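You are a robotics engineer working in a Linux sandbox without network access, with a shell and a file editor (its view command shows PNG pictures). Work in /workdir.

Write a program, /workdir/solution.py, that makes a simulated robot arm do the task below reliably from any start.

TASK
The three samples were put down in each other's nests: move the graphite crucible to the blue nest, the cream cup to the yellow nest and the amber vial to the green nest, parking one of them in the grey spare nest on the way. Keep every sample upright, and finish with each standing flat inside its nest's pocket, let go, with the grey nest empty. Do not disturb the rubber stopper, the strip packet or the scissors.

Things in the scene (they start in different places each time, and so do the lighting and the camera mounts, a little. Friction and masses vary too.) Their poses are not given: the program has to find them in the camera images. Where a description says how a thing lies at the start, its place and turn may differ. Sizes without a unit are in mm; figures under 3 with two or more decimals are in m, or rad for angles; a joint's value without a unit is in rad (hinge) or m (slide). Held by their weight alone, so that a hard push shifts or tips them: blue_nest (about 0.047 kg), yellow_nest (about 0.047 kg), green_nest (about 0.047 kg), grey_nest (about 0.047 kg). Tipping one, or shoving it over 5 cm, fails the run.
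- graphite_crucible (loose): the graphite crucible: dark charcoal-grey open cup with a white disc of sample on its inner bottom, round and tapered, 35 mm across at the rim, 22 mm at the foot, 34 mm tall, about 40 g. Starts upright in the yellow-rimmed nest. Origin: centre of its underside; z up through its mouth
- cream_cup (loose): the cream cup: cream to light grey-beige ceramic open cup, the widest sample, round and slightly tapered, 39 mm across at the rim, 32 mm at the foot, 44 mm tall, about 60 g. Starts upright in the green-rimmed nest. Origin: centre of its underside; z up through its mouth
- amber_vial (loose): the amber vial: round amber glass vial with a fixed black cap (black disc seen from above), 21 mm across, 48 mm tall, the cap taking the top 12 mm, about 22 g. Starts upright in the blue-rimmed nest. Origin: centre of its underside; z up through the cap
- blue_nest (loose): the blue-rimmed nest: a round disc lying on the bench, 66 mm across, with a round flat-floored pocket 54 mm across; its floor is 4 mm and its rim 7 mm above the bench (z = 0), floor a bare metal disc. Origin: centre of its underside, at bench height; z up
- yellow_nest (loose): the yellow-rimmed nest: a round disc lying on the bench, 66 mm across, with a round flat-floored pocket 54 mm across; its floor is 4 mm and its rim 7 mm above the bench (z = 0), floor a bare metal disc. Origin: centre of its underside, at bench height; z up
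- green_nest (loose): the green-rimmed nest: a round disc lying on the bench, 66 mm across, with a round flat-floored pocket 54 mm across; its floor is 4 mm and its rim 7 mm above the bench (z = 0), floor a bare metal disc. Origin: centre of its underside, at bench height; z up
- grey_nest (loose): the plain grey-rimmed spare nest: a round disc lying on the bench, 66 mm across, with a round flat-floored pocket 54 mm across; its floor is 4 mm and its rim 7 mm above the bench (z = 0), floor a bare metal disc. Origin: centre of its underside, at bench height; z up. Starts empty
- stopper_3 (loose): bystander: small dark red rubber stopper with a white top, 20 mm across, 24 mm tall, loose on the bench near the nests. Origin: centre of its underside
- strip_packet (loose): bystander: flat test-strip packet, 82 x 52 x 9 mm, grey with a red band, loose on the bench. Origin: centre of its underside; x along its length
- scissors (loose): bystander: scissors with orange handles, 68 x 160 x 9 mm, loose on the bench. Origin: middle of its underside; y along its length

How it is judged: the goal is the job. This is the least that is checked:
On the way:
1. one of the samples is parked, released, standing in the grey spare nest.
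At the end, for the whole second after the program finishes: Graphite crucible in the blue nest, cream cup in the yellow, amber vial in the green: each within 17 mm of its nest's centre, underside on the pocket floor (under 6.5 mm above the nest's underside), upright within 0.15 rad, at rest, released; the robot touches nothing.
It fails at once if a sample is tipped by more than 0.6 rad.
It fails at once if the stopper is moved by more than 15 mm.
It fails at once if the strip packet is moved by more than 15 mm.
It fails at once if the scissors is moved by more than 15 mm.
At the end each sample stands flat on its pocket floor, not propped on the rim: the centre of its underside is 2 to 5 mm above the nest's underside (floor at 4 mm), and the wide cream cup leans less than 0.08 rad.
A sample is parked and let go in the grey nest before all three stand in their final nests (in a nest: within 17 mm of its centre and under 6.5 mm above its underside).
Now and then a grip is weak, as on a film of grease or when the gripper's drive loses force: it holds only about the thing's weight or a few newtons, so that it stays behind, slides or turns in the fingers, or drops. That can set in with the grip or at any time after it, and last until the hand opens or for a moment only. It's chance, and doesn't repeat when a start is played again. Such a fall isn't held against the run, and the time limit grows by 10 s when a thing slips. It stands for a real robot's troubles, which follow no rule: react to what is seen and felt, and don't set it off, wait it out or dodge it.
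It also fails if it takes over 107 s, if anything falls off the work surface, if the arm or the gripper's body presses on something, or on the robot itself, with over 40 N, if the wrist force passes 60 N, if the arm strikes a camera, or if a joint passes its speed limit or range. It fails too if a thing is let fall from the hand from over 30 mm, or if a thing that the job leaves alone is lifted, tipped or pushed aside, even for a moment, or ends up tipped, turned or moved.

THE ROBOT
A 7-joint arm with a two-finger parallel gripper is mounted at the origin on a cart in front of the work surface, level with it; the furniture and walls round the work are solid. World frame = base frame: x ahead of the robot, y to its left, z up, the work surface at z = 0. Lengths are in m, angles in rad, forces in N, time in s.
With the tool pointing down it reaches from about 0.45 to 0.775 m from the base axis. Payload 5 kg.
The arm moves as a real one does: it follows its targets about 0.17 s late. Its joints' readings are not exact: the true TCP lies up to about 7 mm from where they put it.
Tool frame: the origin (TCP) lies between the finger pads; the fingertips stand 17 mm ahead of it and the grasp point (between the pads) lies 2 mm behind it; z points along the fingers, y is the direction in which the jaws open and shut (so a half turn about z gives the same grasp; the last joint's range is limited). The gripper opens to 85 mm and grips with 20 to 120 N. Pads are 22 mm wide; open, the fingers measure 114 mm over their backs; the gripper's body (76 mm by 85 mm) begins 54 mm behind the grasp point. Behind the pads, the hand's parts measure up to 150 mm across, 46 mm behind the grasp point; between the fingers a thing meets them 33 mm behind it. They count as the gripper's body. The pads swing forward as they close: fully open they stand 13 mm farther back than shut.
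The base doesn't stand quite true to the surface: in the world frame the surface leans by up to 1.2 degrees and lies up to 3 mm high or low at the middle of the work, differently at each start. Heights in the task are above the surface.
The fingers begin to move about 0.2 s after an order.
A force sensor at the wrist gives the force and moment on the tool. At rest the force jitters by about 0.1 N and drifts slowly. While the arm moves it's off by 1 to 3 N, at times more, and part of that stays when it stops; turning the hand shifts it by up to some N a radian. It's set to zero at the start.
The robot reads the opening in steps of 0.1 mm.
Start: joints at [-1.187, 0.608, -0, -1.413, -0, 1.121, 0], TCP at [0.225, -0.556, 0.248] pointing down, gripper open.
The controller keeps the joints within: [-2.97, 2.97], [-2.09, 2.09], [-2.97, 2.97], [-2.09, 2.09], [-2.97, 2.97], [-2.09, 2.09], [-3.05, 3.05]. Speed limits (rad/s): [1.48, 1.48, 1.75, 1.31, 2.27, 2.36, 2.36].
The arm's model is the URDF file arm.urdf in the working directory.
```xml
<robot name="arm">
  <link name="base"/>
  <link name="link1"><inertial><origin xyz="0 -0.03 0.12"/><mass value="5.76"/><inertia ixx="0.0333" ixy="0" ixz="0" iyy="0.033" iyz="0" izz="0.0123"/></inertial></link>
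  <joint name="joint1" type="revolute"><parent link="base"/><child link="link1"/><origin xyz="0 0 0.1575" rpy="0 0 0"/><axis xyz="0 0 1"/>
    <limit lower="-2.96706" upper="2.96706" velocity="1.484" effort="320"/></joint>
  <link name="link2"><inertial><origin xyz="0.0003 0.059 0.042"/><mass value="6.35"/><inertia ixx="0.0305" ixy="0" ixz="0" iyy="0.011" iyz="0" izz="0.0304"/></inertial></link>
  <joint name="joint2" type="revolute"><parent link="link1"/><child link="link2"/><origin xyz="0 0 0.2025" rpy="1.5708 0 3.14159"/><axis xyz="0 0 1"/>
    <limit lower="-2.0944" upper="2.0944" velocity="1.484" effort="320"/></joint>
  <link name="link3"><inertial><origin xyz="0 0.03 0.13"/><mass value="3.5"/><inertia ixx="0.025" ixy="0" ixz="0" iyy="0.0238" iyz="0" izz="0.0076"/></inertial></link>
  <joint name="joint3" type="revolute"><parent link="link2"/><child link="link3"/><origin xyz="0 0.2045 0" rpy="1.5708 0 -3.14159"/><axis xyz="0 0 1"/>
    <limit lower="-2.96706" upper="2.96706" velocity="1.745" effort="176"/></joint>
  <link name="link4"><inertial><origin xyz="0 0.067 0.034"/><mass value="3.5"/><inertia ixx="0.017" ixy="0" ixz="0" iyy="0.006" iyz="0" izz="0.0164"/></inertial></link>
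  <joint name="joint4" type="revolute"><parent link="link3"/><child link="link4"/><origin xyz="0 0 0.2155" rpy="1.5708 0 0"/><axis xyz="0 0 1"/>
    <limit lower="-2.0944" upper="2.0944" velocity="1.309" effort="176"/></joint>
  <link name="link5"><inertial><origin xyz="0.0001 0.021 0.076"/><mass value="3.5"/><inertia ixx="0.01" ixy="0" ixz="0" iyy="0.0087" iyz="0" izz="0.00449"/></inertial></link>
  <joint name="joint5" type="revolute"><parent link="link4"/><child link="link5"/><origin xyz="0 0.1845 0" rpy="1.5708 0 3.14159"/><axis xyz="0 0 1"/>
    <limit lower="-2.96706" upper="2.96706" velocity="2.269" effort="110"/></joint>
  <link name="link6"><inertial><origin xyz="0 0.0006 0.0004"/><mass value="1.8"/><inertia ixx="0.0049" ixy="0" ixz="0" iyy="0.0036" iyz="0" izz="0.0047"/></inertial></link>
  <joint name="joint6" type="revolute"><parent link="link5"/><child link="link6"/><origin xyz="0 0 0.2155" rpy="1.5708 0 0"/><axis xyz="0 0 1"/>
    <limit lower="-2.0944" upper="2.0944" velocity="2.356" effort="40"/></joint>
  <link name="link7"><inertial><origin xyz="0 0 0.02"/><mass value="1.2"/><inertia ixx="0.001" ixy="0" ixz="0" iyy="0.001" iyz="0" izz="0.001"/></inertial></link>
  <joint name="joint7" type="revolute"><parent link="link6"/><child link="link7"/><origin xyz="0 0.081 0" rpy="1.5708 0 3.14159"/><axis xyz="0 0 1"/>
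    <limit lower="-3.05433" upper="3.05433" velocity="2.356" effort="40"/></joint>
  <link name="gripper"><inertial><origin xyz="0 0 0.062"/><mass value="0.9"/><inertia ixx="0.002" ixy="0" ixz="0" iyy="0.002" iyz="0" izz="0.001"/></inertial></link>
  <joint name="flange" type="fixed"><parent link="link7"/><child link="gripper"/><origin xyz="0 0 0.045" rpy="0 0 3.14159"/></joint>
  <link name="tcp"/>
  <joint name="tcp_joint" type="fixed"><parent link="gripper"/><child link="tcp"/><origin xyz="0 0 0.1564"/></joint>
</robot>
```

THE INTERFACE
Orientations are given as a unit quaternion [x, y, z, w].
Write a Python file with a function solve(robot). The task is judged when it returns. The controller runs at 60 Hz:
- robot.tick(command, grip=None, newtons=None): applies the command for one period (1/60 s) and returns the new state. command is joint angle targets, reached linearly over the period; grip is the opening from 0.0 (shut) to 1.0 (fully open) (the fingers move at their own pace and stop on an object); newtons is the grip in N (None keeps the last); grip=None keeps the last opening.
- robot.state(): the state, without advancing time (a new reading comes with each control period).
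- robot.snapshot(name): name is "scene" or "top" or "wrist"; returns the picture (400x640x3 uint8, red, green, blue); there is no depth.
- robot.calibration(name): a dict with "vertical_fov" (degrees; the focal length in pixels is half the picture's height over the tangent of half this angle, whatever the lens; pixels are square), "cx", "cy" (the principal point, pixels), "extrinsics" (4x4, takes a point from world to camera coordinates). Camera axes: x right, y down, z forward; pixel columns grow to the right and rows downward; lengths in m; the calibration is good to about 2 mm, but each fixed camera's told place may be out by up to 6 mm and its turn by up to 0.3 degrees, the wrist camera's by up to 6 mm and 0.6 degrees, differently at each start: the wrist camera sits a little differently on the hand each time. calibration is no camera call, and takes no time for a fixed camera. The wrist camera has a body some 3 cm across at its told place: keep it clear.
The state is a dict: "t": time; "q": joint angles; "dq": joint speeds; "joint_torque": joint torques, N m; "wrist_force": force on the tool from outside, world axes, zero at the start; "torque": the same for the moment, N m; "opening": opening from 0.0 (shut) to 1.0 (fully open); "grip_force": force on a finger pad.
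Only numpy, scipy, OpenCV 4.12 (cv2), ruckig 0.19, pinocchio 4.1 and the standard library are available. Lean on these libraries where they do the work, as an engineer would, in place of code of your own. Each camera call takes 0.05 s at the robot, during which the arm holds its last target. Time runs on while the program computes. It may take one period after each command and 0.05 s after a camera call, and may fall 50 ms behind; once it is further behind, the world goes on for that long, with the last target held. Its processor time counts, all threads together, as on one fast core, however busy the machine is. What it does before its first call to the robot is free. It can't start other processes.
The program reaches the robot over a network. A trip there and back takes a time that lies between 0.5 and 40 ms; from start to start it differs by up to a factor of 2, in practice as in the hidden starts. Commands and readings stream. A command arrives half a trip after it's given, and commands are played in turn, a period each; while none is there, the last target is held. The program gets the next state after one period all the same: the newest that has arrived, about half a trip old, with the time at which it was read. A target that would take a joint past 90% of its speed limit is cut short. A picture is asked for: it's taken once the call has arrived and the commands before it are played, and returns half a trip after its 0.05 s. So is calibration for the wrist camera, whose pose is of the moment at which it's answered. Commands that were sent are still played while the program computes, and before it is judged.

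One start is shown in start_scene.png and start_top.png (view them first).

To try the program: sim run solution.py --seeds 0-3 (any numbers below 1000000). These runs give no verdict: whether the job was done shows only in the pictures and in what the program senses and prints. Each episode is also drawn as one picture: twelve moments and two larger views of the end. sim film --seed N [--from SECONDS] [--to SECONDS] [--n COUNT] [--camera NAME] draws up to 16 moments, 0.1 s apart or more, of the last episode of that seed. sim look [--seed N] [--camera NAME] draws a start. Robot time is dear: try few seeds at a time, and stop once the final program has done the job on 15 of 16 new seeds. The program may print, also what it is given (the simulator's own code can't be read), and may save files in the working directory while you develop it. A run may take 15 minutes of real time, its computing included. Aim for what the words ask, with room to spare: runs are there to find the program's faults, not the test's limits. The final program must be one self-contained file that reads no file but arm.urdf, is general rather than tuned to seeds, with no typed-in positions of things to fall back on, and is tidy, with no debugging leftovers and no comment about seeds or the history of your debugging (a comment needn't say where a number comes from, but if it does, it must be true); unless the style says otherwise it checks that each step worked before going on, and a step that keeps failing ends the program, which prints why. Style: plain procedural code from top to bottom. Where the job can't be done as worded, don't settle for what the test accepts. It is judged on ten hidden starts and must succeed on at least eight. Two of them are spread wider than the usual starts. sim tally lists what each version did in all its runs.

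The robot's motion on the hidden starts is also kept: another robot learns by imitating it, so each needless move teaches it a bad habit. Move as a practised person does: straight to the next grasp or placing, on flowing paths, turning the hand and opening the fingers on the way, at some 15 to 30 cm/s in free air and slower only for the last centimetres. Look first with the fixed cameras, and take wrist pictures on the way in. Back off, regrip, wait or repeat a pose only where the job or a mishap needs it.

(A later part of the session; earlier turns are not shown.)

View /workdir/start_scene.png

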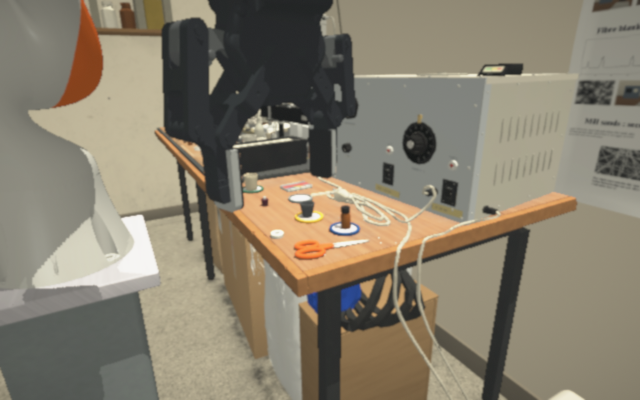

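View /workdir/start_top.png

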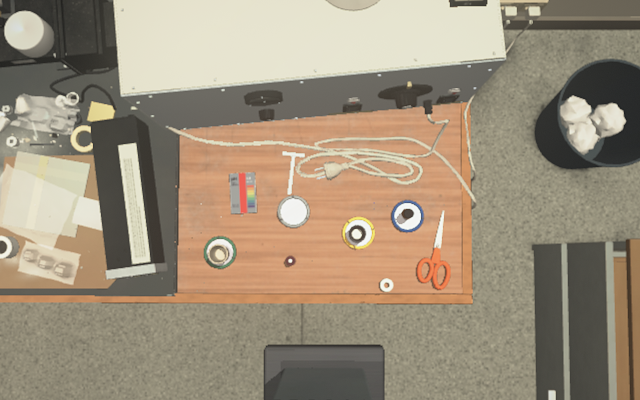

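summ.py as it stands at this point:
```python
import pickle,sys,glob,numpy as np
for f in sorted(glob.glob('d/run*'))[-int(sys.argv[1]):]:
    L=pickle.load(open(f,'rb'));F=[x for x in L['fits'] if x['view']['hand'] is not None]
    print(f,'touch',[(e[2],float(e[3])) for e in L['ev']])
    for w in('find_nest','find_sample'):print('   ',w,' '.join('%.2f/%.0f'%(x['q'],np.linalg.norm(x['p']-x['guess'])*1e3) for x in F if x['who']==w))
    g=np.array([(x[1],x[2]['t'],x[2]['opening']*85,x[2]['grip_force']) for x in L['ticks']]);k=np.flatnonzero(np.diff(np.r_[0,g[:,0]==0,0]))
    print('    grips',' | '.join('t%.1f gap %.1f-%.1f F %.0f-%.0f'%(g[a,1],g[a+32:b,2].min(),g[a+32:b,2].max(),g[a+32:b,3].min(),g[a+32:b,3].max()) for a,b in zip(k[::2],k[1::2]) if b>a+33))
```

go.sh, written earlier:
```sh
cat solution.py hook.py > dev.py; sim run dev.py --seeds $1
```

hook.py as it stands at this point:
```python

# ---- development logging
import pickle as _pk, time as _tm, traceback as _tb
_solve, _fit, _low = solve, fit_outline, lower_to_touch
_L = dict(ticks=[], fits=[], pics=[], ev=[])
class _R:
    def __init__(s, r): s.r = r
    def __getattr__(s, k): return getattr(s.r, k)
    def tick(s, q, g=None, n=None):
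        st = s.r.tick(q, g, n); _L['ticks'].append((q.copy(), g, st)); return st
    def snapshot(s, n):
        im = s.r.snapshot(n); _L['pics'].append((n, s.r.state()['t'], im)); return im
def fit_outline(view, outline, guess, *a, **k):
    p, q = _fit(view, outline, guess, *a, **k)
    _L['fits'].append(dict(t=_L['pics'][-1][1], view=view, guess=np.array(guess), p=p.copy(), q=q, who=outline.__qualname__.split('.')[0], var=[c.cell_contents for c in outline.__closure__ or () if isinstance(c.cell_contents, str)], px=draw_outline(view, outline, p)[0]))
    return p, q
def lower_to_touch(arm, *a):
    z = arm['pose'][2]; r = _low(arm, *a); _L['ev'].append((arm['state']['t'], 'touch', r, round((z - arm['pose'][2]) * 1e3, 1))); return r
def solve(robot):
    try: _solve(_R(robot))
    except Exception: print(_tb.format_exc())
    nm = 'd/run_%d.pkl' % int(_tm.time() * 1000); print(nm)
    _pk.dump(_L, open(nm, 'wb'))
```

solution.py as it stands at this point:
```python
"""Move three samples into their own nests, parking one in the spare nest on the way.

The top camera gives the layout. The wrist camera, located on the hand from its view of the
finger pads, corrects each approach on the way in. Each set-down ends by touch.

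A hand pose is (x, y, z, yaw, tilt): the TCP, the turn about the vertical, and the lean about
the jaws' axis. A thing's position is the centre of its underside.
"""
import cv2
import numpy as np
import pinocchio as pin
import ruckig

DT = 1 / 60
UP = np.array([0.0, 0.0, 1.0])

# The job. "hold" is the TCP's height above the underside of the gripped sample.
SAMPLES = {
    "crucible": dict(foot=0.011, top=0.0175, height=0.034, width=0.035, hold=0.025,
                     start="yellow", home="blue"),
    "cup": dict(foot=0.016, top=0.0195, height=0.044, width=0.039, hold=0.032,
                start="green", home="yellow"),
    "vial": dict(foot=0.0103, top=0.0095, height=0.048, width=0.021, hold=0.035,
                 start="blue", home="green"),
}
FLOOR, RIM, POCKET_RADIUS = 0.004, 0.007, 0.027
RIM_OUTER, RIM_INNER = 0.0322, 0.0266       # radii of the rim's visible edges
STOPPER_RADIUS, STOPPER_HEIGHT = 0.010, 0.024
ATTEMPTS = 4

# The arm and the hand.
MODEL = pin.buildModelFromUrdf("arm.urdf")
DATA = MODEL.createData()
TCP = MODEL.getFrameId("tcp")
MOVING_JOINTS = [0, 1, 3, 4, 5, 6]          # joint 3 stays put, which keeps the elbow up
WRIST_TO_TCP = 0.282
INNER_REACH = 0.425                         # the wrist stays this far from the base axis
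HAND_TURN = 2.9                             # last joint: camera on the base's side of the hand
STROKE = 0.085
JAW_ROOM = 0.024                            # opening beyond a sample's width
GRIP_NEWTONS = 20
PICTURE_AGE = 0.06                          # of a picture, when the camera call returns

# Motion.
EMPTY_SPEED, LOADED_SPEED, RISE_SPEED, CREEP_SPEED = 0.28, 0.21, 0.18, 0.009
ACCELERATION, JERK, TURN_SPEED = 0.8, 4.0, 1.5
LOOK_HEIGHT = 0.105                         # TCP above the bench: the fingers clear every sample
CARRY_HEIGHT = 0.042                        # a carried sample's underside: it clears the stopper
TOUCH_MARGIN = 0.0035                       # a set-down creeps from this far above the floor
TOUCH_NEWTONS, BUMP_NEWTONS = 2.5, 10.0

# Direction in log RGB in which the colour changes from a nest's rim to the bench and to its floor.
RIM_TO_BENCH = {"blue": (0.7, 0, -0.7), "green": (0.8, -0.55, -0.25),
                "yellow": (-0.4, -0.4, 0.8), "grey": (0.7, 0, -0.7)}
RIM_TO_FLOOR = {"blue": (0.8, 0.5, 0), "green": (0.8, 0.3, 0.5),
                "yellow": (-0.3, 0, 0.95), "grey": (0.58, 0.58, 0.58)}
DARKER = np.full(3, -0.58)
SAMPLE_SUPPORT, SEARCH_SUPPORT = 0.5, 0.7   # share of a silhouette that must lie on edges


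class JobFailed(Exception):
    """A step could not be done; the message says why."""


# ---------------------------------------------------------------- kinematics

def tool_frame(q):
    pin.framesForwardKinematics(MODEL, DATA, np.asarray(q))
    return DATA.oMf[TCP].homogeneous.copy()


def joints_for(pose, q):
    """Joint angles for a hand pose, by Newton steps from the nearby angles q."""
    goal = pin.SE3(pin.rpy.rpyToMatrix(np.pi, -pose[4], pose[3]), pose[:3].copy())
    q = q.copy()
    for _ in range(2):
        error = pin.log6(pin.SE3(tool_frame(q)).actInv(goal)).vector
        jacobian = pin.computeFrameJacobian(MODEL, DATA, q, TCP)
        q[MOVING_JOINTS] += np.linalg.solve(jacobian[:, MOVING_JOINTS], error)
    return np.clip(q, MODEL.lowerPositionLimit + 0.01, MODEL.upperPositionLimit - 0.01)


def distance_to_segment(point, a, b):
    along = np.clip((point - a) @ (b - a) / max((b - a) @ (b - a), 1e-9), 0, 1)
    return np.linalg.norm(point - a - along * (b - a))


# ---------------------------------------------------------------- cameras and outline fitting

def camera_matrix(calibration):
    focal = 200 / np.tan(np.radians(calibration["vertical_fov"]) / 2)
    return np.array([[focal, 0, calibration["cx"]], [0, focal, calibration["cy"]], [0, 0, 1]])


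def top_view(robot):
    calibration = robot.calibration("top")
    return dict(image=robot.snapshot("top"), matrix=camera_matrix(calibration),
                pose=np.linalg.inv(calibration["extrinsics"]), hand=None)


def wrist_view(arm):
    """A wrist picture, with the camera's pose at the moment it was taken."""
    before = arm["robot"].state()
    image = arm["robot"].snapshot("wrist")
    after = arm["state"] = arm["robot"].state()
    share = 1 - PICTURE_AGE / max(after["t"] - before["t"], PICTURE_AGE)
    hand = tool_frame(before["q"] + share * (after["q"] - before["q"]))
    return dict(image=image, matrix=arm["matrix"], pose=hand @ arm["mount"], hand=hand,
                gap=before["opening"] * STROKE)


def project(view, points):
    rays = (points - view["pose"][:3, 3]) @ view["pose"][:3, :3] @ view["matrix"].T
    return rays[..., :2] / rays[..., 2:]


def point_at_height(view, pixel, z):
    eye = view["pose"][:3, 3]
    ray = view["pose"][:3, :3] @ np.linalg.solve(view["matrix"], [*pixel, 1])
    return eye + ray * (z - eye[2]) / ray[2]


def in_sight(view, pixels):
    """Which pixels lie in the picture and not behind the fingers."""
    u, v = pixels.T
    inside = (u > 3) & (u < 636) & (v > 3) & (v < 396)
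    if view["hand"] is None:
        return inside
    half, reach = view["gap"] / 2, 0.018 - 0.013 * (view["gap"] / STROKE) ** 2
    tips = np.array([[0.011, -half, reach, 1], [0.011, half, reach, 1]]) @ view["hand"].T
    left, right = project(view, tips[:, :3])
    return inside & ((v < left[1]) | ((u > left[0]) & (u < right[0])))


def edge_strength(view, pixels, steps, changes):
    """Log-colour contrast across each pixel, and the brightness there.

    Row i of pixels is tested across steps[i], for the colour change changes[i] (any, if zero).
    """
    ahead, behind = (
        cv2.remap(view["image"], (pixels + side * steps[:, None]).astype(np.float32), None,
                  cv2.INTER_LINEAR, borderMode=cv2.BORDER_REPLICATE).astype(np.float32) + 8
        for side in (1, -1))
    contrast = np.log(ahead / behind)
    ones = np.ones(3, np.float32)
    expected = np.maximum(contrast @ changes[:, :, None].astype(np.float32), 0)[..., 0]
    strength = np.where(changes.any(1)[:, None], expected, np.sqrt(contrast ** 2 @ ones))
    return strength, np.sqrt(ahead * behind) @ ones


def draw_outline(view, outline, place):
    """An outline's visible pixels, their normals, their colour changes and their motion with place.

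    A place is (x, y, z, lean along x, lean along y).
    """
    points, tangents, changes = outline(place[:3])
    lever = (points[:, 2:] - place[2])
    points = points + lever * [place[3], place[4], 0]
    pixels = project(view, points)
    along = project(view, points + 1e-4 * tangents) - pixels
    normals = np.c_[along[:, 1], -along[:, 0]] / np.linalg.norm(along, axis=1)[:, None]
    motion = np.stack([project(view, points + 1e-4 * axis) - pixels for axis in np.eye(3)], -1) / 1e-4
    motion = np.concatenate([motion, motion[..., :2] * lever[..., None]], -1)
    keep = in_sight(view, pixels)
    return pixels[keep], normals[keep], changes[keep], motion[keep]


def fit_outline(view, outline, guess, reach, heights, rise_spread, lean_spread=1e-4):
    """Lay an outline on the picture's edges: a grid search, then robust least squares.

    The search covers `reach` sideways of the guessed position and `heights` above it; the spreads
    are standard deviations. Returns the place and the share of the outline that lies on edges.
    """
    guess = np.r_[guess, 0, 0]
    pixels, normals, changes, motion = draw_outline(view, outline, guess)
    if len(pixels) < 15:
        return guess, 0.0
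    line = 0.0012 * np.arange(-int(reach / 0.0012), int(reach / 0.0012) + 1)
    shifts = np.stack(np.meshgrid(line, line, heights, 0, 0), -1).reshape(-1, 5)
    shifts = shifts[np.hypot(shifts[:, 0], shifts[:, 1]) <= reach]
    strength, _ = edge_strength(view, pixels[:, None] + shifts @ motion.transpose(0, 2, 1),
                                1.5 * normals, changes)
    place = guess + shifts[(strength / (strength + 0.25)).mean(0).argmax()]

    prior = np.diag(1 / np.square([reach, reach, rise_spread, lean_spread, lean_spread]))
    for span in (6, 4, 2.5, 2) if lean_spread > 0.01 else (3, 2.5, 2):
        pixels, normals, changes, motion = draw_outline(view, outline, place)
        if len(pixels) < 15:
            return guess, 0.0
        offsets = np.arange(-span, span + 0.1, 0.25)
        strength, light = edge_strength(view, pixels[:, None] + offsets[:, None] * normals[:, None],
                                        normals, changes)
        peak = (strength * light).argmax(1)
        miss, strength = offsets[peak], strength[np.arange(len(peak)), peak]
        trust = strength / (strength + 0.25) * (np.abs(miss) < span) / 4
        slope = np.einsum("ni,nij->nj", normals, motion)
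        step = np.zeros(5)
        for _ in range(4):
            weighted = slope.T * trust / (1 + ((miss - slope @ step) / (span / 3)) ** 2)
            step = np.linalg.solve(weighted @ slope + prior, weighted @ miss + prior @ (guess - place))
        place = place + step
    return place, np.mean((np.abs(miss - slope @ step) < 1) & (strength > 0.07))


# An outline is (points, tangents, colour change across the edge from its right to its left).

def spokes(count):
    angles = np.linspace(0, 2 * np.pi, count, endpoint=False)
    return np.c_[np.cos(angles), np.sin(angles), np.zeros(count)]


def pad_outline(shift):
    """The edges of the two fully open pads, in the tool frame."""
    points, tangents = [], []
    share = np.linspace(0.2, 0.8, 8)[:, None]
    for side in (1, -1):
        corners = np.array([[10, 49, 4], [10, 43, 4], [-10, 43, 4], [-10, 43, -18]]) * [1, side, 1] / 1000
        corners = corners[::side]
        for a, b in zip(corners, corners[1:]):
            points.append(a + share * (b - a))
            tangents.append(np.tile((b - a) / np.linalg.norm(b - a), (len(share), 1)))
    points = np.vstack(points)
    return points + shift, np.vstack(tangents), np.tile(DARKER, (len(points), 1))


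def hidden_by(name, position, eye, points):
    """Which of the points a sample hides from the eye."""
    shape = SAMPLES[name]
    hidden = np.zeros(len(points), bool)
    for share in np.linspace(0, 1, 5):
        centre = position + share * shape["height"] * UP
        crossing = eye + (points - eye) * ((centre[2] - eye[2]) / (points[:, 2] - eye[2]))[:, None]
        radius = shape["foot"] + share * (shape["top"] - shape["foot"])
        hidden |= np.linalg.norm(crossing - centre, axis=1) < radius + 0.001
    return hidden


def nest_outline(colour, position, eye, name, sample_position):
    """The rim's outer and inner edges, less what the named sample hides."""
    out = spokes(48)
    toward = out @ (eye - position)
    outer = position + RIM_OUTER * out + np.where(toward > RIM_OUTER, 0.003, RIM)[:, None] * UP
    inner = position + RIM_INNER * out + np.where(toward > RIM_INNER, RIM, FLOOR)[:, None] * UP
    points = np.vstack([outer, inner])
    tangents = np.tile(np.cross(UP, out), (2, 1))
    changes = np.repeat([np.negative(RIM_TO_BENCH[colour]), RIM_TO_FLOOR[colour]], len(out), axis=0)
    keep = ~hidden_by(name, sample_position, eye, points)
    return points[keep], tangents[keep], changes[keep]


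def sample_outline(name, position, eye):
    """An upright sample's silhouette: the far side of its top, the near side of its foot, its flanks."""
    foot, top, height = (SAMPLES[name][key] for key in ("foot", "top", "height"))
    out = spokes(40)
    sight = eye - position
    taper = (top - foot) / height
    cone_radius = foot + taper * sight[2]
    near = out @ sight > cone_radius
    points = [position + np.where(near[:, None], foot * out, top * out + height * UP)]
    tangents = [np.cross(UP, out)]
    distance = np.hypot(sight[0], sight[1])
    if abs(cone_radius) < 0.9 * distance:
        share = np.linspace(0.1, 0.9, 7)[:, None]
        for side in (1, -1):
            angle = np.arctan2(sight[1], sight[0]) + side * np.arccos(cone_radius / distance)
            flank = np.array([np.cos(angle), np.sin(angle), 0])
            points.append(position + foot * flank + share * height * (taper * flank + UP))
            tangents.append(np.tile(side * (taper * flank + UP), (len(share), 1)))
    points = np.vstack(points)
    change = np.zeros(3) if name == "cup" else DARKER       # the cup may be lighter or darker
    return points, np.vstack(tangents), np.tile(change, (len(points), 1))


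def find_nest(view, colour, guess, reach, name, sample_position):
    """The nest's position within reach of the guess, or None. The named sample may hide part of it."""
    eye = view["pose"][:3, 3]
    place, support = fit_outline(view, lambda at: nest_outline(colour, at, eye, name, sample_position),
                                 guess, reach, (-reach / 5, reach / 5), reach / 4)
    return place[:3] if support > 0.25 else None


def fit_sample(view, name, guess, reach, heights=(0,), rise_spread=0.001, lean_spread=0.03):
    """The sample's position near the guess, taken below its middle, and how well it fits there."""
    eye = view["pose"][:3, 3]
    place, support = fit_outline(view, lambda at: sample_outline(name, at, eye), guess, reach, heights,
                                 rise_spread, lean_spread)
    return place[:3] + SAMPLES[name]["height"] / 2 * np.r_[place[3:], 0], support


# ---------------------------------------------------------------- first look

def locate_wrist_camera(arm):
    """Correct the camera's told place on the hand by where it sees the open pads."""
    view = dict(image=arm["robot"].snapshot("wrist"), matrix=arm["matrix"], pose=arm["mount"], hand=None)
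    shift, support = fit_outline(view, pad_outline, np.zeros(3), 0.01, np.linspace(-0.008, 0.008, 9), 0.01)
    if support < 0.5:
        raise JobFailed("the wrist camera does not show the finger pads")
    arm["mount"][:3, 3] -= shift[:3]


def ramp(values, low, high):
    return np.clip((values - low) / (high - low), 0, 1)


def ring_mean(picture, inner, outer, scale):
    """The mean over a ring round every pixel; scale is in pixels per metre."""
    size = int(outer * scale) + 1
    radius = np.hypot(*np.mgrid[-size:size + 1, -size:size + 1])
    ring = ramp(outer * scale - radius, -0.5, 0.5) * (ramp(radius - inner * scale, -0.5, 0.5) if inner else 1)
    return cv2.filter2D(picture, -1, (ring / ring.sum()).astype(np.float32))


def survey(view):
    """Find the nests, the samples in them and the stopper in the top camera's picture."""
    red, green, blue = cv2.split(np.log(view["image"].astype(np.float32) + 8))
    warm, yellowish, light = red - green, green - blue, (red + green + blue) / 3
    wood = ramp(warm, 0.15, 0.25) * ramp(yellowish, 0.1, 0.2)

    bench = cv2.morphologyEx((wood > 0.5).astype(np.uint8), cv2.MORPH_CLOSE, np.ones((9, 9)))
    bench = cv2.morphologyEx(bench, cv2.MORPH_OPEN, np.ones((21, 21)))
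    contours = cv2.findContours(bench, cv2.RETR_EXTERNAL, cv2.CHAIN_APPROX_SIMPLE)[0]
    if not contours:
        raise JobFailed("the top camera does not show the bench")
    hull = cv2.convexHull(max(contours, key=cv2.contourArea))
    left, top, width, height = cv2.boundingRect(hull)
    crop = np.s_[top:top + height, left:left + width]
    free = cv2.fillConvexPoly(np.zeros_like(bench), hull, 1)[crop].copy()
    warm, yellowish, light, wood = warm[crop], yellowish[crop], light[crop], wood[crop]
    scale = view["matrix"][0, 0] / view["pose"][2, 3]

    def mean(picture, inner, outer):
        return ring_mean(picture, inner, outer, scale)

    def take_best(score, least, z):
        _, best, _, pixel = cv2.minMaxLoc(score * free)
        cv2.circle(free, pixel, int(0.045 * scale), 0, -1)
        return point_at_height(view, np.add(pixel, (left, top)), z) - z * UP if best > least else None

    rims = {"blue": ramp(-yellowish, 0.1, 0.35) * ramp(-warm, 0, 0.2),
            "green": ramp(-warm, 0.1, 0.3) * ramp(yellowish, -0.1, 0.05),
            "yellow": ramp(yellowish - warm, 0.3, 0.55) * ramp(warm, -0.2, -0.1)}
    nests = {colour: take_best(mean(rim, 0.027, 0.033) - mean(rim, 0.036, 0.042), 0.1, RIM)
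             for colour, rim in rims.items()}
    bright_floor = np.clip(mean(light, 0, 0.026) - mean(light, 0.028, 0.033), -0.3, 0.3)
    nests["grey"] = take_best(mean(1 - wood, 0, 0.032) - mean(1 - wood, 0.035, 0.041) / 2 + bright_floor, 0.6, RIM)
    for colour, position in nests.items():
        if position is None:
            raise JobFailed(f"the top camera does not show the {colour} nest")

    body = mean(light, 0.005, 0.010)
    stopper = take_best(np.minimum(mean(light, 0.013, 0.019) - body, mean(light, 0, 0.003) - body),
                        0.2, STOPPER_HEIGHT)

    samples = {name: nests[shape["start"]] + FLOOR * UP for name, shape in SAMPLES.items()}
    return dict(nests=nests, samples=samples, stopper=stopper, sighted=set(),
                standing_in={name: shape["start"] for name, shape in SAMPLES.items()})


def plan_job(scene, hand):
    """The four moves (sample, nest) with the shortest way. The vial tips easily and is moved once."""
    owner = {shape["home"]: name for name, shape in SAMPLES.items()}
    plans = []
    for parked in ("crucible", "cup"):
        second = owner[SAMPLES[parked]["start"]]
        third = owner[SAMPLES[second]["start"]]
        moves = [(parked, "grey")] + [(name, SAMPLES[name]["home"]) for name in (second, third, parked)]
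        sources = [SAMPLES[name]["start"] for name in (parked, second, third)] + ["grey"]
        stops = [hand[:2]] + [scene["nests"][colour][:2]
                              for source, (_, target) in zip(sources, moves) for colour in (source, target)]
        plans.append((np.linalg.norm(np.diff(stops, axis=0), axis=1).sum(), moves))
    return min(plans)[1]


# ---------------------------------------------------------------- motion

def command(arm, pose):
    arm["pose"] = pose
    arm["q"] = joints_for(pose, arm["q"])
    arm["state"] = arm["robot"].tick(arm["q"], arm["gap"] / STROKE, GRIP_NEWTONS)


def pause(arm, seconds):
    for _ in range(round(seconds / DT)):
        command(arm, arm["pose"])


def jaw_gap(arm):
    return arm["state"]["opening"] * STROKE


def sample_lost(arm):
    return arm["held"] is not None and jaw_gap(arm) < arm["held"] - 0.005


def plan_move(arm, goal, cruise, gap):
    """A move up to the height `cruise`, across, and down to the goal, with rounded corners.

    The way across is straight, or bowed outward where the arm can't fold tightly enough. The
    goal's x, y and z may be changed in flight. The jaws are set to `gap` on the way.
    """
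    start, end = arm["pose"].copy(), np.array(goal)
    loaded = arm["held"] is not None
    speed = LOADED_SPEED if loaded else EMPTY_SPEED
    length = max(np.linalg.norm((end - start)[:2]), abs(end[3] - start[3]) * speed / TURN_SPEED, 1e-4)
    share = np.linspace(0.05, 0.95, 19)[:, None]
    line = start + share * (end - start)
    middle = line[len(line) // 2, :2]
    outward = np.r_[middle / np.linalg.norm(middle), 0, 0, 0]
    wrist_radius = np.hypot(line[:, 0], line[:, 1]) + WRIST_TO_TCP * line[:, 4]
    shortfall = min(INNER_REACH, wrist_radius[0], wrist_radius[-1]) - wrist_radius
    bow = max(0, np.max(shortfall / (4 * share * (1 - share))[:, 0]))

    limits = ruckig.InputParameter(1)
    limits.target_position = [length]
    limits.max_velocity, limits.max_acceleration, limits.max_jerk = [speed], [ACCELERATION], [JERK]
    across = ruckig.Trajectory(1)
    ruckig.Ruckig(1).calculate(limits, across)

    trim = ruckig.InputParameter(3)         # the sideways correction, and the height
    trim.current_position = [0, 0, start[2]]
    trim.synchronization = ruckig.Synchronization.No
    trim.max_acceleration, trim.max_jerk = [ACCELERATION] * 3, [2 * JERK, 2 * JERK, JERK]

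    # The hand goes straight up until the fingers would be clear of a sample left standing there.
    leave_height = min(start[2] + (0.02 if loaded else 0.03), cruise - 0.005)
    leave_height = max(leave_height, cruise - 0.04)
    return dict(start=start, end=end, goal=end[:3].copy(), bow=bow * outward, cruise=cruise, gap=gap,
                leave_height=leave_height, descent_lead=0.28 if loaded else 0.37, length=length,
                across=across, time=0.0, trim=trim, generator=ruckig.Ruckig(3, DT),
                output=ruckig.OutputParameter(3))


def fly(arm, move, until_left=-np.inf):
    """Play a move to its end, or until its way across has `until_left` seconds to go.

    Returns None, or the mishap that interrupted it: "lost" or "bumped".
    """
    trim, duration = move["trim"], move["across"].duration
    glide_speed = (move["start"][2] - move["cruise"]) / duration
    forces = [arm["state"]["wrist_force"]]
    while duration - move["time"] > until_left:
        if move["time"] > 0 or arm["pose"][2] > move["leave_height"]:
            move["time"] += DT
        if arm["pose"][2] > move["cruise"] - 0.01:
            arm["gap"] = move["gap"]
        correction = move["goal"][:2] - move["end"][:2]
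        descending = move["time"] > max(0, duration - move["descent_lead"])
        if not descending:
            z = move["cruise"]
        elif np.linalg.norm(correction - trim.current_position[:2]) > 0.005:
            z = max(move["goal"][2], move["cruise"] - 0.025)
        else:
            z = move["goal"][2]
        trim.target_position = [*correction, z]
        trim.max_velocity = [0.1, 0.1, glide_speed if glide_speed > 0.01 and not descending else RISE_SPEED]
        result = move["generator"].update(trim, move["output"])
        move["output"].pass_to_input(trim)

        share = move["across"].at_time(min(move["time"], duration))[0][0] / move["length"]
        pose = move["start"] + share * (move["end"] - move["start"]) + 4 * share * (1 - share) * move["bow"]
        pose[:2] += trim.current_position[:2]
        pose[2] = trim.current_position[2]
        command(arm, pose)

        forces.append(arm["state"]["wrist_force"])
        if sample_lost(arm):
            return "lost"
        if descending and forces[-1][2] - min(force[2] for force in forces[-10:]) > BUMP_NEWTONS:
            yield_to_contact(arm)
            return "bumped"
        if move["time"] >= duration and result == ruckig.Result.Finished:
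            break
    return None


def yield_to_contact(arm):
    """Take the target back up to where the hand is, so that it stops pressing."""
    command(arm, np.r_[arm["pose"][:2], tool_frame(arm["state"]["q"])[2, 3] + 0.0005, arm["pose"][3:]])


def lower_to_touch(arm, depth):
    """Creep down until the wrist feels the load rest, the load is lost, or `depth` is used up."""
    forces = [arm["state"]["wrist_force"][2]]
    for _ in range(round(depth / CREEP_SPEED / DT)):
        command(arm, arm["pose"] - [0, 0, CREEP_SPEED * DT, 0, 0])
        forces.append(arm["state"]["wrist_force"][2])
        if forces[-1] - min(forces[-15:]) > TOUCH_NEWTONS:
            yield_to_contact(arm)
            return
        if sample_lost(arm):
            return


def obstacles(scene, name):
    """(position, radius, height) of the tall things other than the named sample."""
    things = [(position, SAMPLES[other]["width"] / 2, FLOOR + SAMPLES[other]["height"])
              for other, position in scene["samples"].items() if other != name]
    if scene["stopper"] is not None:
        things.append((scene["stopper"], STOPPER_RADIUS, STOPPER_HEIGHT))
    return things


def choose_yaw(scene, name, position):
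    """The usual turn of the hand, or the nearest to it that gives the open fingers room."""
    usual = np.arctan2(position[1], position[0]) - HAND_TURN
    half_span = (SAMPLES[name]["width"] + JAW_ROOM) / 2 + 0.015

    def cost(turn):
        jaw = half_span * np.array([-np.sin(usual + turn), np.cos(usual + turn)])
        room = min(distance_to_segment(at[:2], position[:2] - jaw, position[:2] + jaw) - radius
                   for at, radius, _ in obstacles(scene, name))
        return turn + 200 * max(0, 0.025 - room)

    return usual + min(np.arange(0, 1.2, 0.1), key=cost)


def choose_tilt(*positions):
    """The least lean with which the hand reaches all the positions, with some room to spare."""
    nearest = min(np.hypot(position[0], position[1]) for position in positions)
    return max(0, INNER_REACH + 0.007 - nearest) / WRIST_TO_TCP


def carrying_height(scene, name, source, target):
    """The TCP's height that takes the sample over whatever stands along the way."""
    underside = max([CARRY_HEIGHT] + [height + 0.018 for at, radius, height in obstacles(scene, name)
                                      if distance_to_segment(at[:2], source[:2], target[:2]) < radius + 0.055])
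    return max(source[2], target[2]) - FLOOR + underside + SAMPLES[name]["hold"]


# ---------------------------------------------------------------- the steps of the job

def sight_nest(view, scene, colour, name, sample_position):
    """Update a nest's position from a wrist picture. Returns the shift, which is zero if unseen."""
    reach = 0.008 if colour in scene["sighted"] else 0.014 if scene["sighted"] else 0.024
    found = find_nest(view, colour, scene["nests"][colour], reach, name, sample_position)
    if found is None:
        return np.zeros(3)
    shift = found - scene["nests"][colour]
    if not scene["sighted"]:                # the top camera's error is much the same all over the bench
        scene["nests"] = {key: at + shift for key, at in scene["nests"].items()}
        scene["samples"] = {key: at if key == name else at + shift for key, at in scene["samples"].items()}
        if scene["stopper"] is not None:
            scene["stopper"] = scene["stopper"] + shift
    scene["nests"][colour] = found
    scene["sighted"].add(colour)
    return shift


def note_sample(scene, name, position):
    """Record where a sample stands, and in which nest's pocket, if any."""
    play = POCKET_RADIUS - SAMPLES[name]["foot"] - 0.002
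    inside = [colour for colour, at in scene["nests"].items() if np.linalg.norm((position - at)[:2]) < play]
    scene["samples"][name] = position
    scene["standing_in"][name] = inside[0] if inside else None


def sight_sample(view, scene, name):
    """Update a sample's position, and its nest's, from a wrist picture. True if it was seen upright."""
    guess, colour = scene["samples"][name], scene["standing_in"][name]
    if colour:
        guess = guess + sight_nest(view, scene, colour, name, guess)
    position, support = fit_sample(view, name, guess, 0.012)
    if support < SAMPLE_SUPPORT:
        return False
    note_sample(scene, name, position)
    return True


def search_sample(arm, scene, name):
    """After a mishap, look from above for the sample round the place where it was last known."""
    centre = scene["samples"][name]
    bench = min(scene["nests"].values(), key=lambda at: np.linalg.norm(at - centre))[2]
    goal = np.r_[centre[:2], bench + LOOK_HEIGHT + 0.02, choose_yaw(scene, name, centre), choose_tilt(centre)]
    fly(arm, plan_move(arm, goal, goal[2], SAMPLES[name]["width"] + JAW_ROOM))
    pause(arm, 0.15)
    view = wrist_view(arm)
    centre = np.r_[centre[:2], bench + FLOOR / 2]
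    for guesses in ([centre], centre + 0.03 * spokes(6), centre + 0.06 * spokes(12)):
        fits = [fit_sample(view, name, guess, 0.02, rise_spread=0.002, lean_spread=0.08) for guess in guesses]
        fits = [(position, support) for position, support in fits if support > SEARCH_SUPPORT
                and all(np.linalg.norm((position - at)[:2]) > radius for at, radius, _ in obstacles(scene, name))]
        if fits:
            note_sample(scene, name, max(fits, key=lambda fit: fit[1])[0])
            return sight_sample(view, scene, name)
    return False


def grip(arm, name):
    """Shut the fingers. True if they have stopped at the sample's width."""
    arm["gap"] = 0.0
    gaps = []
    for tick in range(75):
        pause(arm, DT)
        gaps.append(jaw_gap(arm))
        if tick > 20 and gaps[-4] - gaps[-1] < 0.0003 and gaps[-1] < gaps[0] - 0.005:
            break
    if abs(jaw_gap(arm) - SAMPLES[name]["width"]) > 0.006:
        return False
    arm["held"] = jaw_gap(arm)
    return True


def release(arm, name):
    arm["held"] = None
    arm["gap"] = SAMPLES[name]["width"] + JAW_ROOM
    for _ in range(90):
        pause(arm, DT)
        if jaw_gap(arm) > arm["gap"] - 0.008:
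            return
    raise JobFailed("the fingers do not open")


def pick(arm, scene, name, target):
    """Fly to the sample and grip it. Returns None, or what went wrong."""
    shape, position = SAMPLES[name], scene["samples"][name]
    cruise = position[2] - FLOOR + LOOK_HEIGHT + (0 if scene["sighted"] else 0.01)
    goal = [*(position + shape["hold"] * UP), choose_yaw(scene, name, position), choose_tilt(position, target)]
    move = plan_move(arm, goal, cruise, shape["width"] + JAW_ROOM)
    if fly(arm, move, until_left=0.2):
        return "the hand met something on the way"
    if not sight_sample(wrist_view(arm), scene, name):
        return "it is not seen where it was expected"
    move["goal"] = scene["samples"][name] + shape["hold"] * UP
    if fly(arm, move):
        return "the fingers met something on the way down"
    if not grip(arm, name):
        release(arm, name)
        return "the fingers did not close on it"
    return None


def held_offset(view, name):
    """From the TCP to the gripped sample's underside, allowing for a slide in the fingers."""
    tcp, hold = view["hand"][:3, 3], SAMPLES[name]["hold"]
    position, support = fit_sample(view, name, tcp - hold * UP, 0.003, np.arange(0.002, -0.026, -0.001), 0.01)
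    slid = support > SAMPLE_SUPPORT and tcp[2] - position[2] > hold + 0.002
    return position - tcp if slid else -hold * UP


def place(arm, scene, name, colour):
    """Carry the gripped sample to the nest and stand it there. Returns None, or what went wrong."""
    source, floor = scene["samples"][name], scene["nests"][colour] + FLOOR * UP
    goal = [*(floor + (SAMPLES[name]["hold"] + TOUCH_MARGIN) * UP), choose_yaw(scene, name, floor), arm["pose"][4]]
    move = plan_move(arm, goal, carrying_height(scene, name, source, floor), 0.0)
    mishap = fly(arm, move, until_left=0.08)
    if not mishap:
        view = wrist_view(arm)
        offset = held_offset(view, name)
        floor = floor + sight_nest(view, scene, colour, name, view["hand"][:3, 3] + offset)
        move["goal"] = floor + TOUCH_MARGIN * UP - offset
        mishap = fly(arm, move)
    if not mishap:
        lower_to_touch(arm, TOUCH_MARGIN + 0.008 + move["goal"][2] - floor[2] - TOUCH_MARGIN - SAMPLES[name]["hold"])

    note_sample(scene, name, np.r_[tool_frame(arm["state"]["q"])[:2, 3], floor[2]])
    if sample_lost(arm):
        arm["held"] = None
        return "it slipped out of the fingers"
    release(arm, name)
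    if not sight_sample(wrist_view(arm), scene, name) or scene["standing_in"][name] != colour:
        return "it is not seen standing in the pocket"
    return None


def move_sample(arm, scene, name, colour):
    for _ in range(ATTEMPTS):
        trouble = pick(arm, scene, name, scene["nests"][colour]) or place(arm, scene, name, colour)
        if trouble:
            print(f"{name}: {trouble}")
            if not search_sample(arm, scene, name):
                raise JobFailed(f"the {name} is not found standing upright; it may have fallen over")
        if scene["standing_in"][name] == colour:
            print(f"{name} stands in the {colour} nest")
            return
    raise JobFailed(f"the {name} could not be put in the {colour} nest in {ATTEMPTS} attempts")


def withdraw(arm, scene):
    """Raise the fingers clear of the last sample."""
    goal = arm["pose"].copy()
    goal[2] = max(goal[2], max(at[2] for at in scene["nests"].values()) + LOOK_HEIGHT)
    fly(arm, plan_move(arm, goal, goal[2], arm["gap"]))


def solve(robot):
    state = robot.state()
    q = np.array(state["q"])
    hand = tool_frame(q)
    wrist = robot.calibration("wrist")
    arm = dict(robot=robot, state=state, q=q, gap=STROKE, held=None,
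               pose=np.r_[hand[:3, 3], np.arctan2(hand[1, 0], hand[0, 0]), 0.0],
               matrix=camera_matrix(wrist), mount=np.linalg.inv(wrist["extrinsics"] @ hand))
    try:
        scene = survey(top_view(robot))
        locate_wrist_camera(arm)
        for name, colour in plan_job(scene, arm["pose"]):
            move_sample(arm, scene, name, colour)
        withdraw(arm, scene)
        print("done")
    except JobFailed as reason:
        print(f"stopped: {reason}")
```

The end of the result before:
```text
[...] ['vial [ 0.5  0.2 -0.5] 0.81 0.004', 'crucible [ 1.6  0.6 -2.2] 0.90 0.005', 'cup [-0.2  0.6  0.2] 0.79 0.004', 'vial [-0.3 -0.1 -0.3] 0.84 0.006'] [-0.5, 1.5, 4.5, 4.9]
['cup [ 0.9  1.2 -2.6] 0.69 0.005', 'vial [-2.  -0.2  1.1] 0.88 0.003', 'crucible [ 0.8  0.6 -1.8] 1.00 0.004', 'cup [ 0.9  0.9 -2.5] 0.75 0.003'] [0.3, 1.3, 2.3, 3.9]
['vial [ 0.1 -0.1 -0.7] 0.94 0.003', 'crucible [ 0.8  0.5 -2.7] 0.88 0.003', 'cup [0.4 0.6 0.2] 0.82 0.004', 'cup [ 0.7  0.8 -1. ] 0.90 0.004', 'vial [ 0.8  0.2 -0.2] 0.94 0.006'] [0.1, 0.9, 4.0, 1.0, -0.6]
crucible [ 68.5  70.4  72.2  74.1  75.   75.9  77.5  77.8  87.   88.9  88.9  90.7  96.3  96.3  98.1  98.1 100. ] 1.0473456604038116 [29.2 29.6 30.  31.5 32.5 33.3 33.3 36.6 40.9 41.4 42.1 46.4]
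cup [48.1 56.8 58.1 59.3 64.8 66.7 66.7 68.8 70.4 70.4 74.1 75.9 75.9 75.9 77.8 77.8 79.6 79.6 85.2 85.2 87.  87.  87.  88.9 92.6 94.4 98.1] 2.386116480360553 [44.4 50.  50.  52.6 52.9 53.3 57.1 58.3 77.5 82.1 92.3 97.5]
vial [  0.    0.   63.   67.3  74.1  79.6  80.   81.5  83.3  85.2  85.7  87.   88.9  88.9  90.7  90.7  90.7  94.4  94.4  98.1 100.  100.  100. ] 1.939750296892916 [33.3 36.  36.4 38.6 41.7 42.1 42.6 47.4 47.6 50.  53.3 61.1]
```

```bash
cd /workdir; python - <<'E'
s=open('solution.py').read()
a=s.index("    if not mishap:\n        lower_to_touch");b=s.index("    note_sample(scene, name, np.r_[tool")
s=s[:a]+'''    if mishap == "bumped":                  # early contact: let it ease, then feel for it again
        pause(arm, 0.2)
    if mishap != "lost":
        lower_to_touch(arm, floor[2] + SAMPLES[name]["hold"] - 0.008)

'''+s[b:]
s=s.replace('''def lower_to_touch(arm, depth):
    """Creep down until the wrist feels the load rest, the load is lost, or `depth` is used up."""''','''def lower_to_touch(arm, lowest):
    """Creep down until the wrist feels the load rest, the load is lost, or the TCP is at `lowest`."""''').replace("    for _ in range(round(depth / CREEP_SPEED / DT)):\n",'    while arm["pose"][2] > lowest:\n')
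open('solution.py','w').write(s)
h=open('hook.py').read()
h=h.replace("_L['ev'].append((arm['state']['t'], 'touch', r,","_L['ev'].append((arm['state']['t'], 'touch', bool(arm['pose'][2]>a[0]),").replace("who=outline.__qualname__.split('.')[0]","who=outline.__qualname__.split('.')[0].replace('fit_','find_')").replace("guess=np.array(guess), p=p.copy()","guess=np.array(guess), p=p[:3].copy(), lean=p[3:].copy()")
open('hook.py','w').write(h)
E
sh go.sh 8-15 | grep -v "stands in\|drawn\|printed"; python summ.py 8
```

```text
seed 8: ran (27.91 s)
  peaks (forces smoothed over 0.04 s; joint_speed as a share of its limit): {'wrist_N': 19.06, 'joint_speed': 0.57}
    done
    d/run_1799219156770.pkl
seed 9: ran (33.16 s, 0.17 s of it while the program computed)
  peaks (forces smoothed over 0.04 s; joint_speed as a share of its limit): {'wrist_N': 19.19, 'joint_speed': 0.52}
    vial: it slipped out of the fingers
    cup: it is not seen standing in the pocket
    stopped: the cup is not found standing upright; it may have fallen over
    d/run_1799219180971.pkl
seed 10: ran (29.82 s)
  peaks (forces smoothed over 0.04 s; joint_speed as a share of its limit): {'wrist_N': 17.82, 'joint_speed': 0.62}
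    done
    d/run_1799219144399.pkl
seed 11: ran (31.23 s, 0.12 s of it while the program computed)
  peaks (forces smoothed over 0.04 s; joint_speed as a share of its limit): {'wrist_N': 15.81, 'joint_speed': 0.55}
    vial: it is not seen where it was expected
    done
    d/run_1799219150818.pkl
seed 12: ran (27.9 s)
  peaks (forces smoothed over 0.04 s; joint_speed as a share of its limit): {'wrist_N': 18.99, 'joint_speed': 0.57}
    done
    d/run_1799219225916.pkl
seed 13: ran (27.62 s)
  peaks (forces smoothed over 0.04 s; joint_speed as a share of its limit): {'wrist_N': 15.3, 'joint_speed': 0.66}
    done
    d/run_1799219216460.pkl
seed 14: ran (27.32 s, 0.05 s of it while the program computed)
  peaks (forces smoothed over 0.04 s; joint_speed as a share of its limit): {'wrist_N': 23.99, 'joint_speed': 0.54}
    done
    d/run_1799219220337.pkl
seed 15: ran (30.79 s)
  peaks (forces smoothed over 0.04 s; joint_speed as a share of its limit): {'wrist_N': 20.33, 'joint_speed': 0.62}
    cup: it is not seen where it was expected
    done
    d/run_1799219262129.pkl
8 run
d/run_1799219144399.pkl touch [(True, 5.9), (True, 4.6), (True, 2.0), (True, 3.8)]
    find_nest 0.93/4 0.95/2 0.93/1 1.00/4 0.99/1 1.00/1 0.97/1 0.98/0 0.95/1 0.88/1 1.00/1 0.95/1
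    find_sample 0.74/5 0.93/3 0.96/1 0.96/6 0.72/1 0.93/1 1.00/4 0.92/1 0.94/1 0.98/0 0.88/2 0.94/1
    grips t3.4 gap 32.8-32.8 F 19-20 | t10.3 gap 37.0-37.0 F 19-21 | t16.7 gap 19.4-19.4 F 20-21 | t23.5 gap 32.8-32.8 F 19-20
d/run_1799219150818.pkl touch [(True, 7.4), (True, 8.0), (True, 8.2), (True, 9.8)]
    find_nest 0.59/10 0.96/1 0.95/1 0.60/2 1.00/1 1.00/1 0.71/2 0.82/1 0.51/5 0.79/1 0.98/1 0.77/0 0.74/2 0.90/2
    find_sample 0.67/2 0.65/5 0.74/2 0.41/3 0.98/4 0.94/2 0.96/1 0.86/5 0.57/1 0.61/2 0.65/8 0.80/1 0.63/2 0.55/5 0.81/2
    grips t3.7 gap 37.0-37.0 F 19-21 | t11.1 gap 19.5-19.5 F 21-22 | t17.6 gap 32.5-32.6 F 19-20 | t23.9 gap 37.0-37.0 F 19-21
d/run_1799219156770.pkl touch [(True, 4.8), (True, 4.1), (True, 2.0), (True, 4.3)]
    find_nest 0.75/10 0.99/3 0.98/1 1.00/4 0.98/1 0.87/1 0.99/3 1.00/1 0.97/0 1.00/1 0.98/1 1.00/1
    find_sample 0.69/3 0.95/4 0.98/3 0.85/5 0.82/2 0.83/2 0.96/5 0.95/1 0.96/0 0.91/0 0.93/2 0.94/1
    grips t3.7 gap 32.8-32.8 F 19-21 | t10.1 gap 37.0-37.0 F 19-21 | t16.4 gap 19.4-19.4 F 20-22 | t22.1 gap 32.8-32.9 F 19-20
d/run_1799219180971.pkl touch [(True, 5.6), (True, 5.0), (True, 4.3), (True, 5.9)]
    find_nest 0.88/14 0.97/6 0.90/1 0.95/2 1.00/1 1.00/0 1.00/1 0.93/1 0.35/4 1.00/1 0.95/1 0.91/1 0.53/1 0.52/1
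    find_sample 0.65/1 0.65/5 0.65/2 0.96/3 0.98/1 0.93/2 0.94/1 0.89/2 0.94/0 0.67/6 0.93/4 1.00/2 0.64/1 0.69/3 0.31/2 0.56/3 0.37/21 0.33/20 0.43/13 0.33/12 0.37/15 0.43/14 0.23/20 0.28/19 0.30/11 0.32/20 0.41/14 0.24/21 0.30/15 0.33/2 0.37/15 0.41/21 0.31/21 0.32/20
    grips t4.0 gap 36.8-37.0 F 19-21 | t11.2 gap 0.0-20.6 F 0-21 | t14.4 gap 19.6-19.6 F 21-22 | t20.5 gap 32.8-32.8 F 19-20 | t26.9 gap 37.0-37.0 F 19-21
d/run_1799219216460.pkl touch [(True, 3.4), (True, 5.4), (True, 3.3), (True, -0.1)]
    find_nest 0.88/10 0.62/1 0.51/1 1.00/4 1.00/4 0.91/2 0.90/4 0.97/2 0.95/1 0.50/4 0.91/1 0.87/1
    find_sample 0.87/4 0.63/3 0.59/0 0.94/4 0.86/3 0.94/1 0.83/2 0.93/3 0.94/4 0.68/1 0.61/6 0.89/2
    grips t3.2 gap 37.0-37.0 F 19-21 | t8.9 gap 19.4-19.5 F 20-21 | t16.0 gap 32.6-32.6 F 19-20 | t21.8 gap 37.0-37.6 F 5-24
d/run_1799219220337.pkl touch [(True, 4.5), (True, 3.0), (True, 3.7), (True, 3.0)]
    find_nest 0.83/5 0.99/4 0.97/1 0.98/2 0.77/2 0.90/2 0.98/7 1.00/1 0.98/1 0.97/3 0.96/1 0.96/2
    find_sample 0.74/3 0.85/4 1.00/4 0.93/3 0.54/1 0.85/1 0.91/2 0.87/2 0.91/1 0.89/0 0.93/3 0.89/2
    grips t3.8 gap 32.5-32.6 F 19-21 | t9.3 gap 37.1-37.2 F 19-21 | t15.1 gap 19.6-19.6 F 20-22 | t21.5 gap 32.6-32.6 F 19-20
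d/run_1799219225916.pkl touch [(True, 7.3), (True, 10.2), (True, 3.4), (True, 5.0)]
    find_nest 0.68/6 1.00/2 1.00/1 0.95/3 0.85/1 0.67/1 0.93/4 0.99/1 0.95/1 1.00/1 0.82/1 0.86/1
    find_sample 0.83/7 0.55/4 0.83/2 0.94/5 0.88/4 0.76/2 0.72/2 1.00/4 0.87/2 0.94/1 0.74/2 0.81/2
    grips t3.5 gap 37.1-37.2 F 19-21 | t9.5 gap 19.5-20.0 F 9-25 | t16.3 gap 32.6-33.0 F 11-20 | t22.2 gap 37.1-37.2 F 19-21
d/run_1799219262129.pkl touch [(True, 10.4), (True, 2.7), (True, 6.5), (True, 7.4)]
    find_nest 0.64/5 0.78/3 0.83/1 0.57/3 0.73/2 0.95/1 0.46/6 0.70/4 0.98/0 0.50/2 0.84/2 0.85/0 0.52/4 0.68/2
    find_sample 0.76/2 0.69/6 0.72/2 0.56/3 0.97/1 0.91/1 0.54/8 0.85/2 0.89/2 0.47/2 0.74/2 0.67/2 0.67/0 0.63/3 0.89/3
    grips t3.4 gap 36.8-37.0 F 19-21 | t10.2 gap 19.4-19.4 F 20-22 | t15.7 gap 32.8-32.8 F 19-20 | t23.3 gap 37.0-37.0 F 20-21
```

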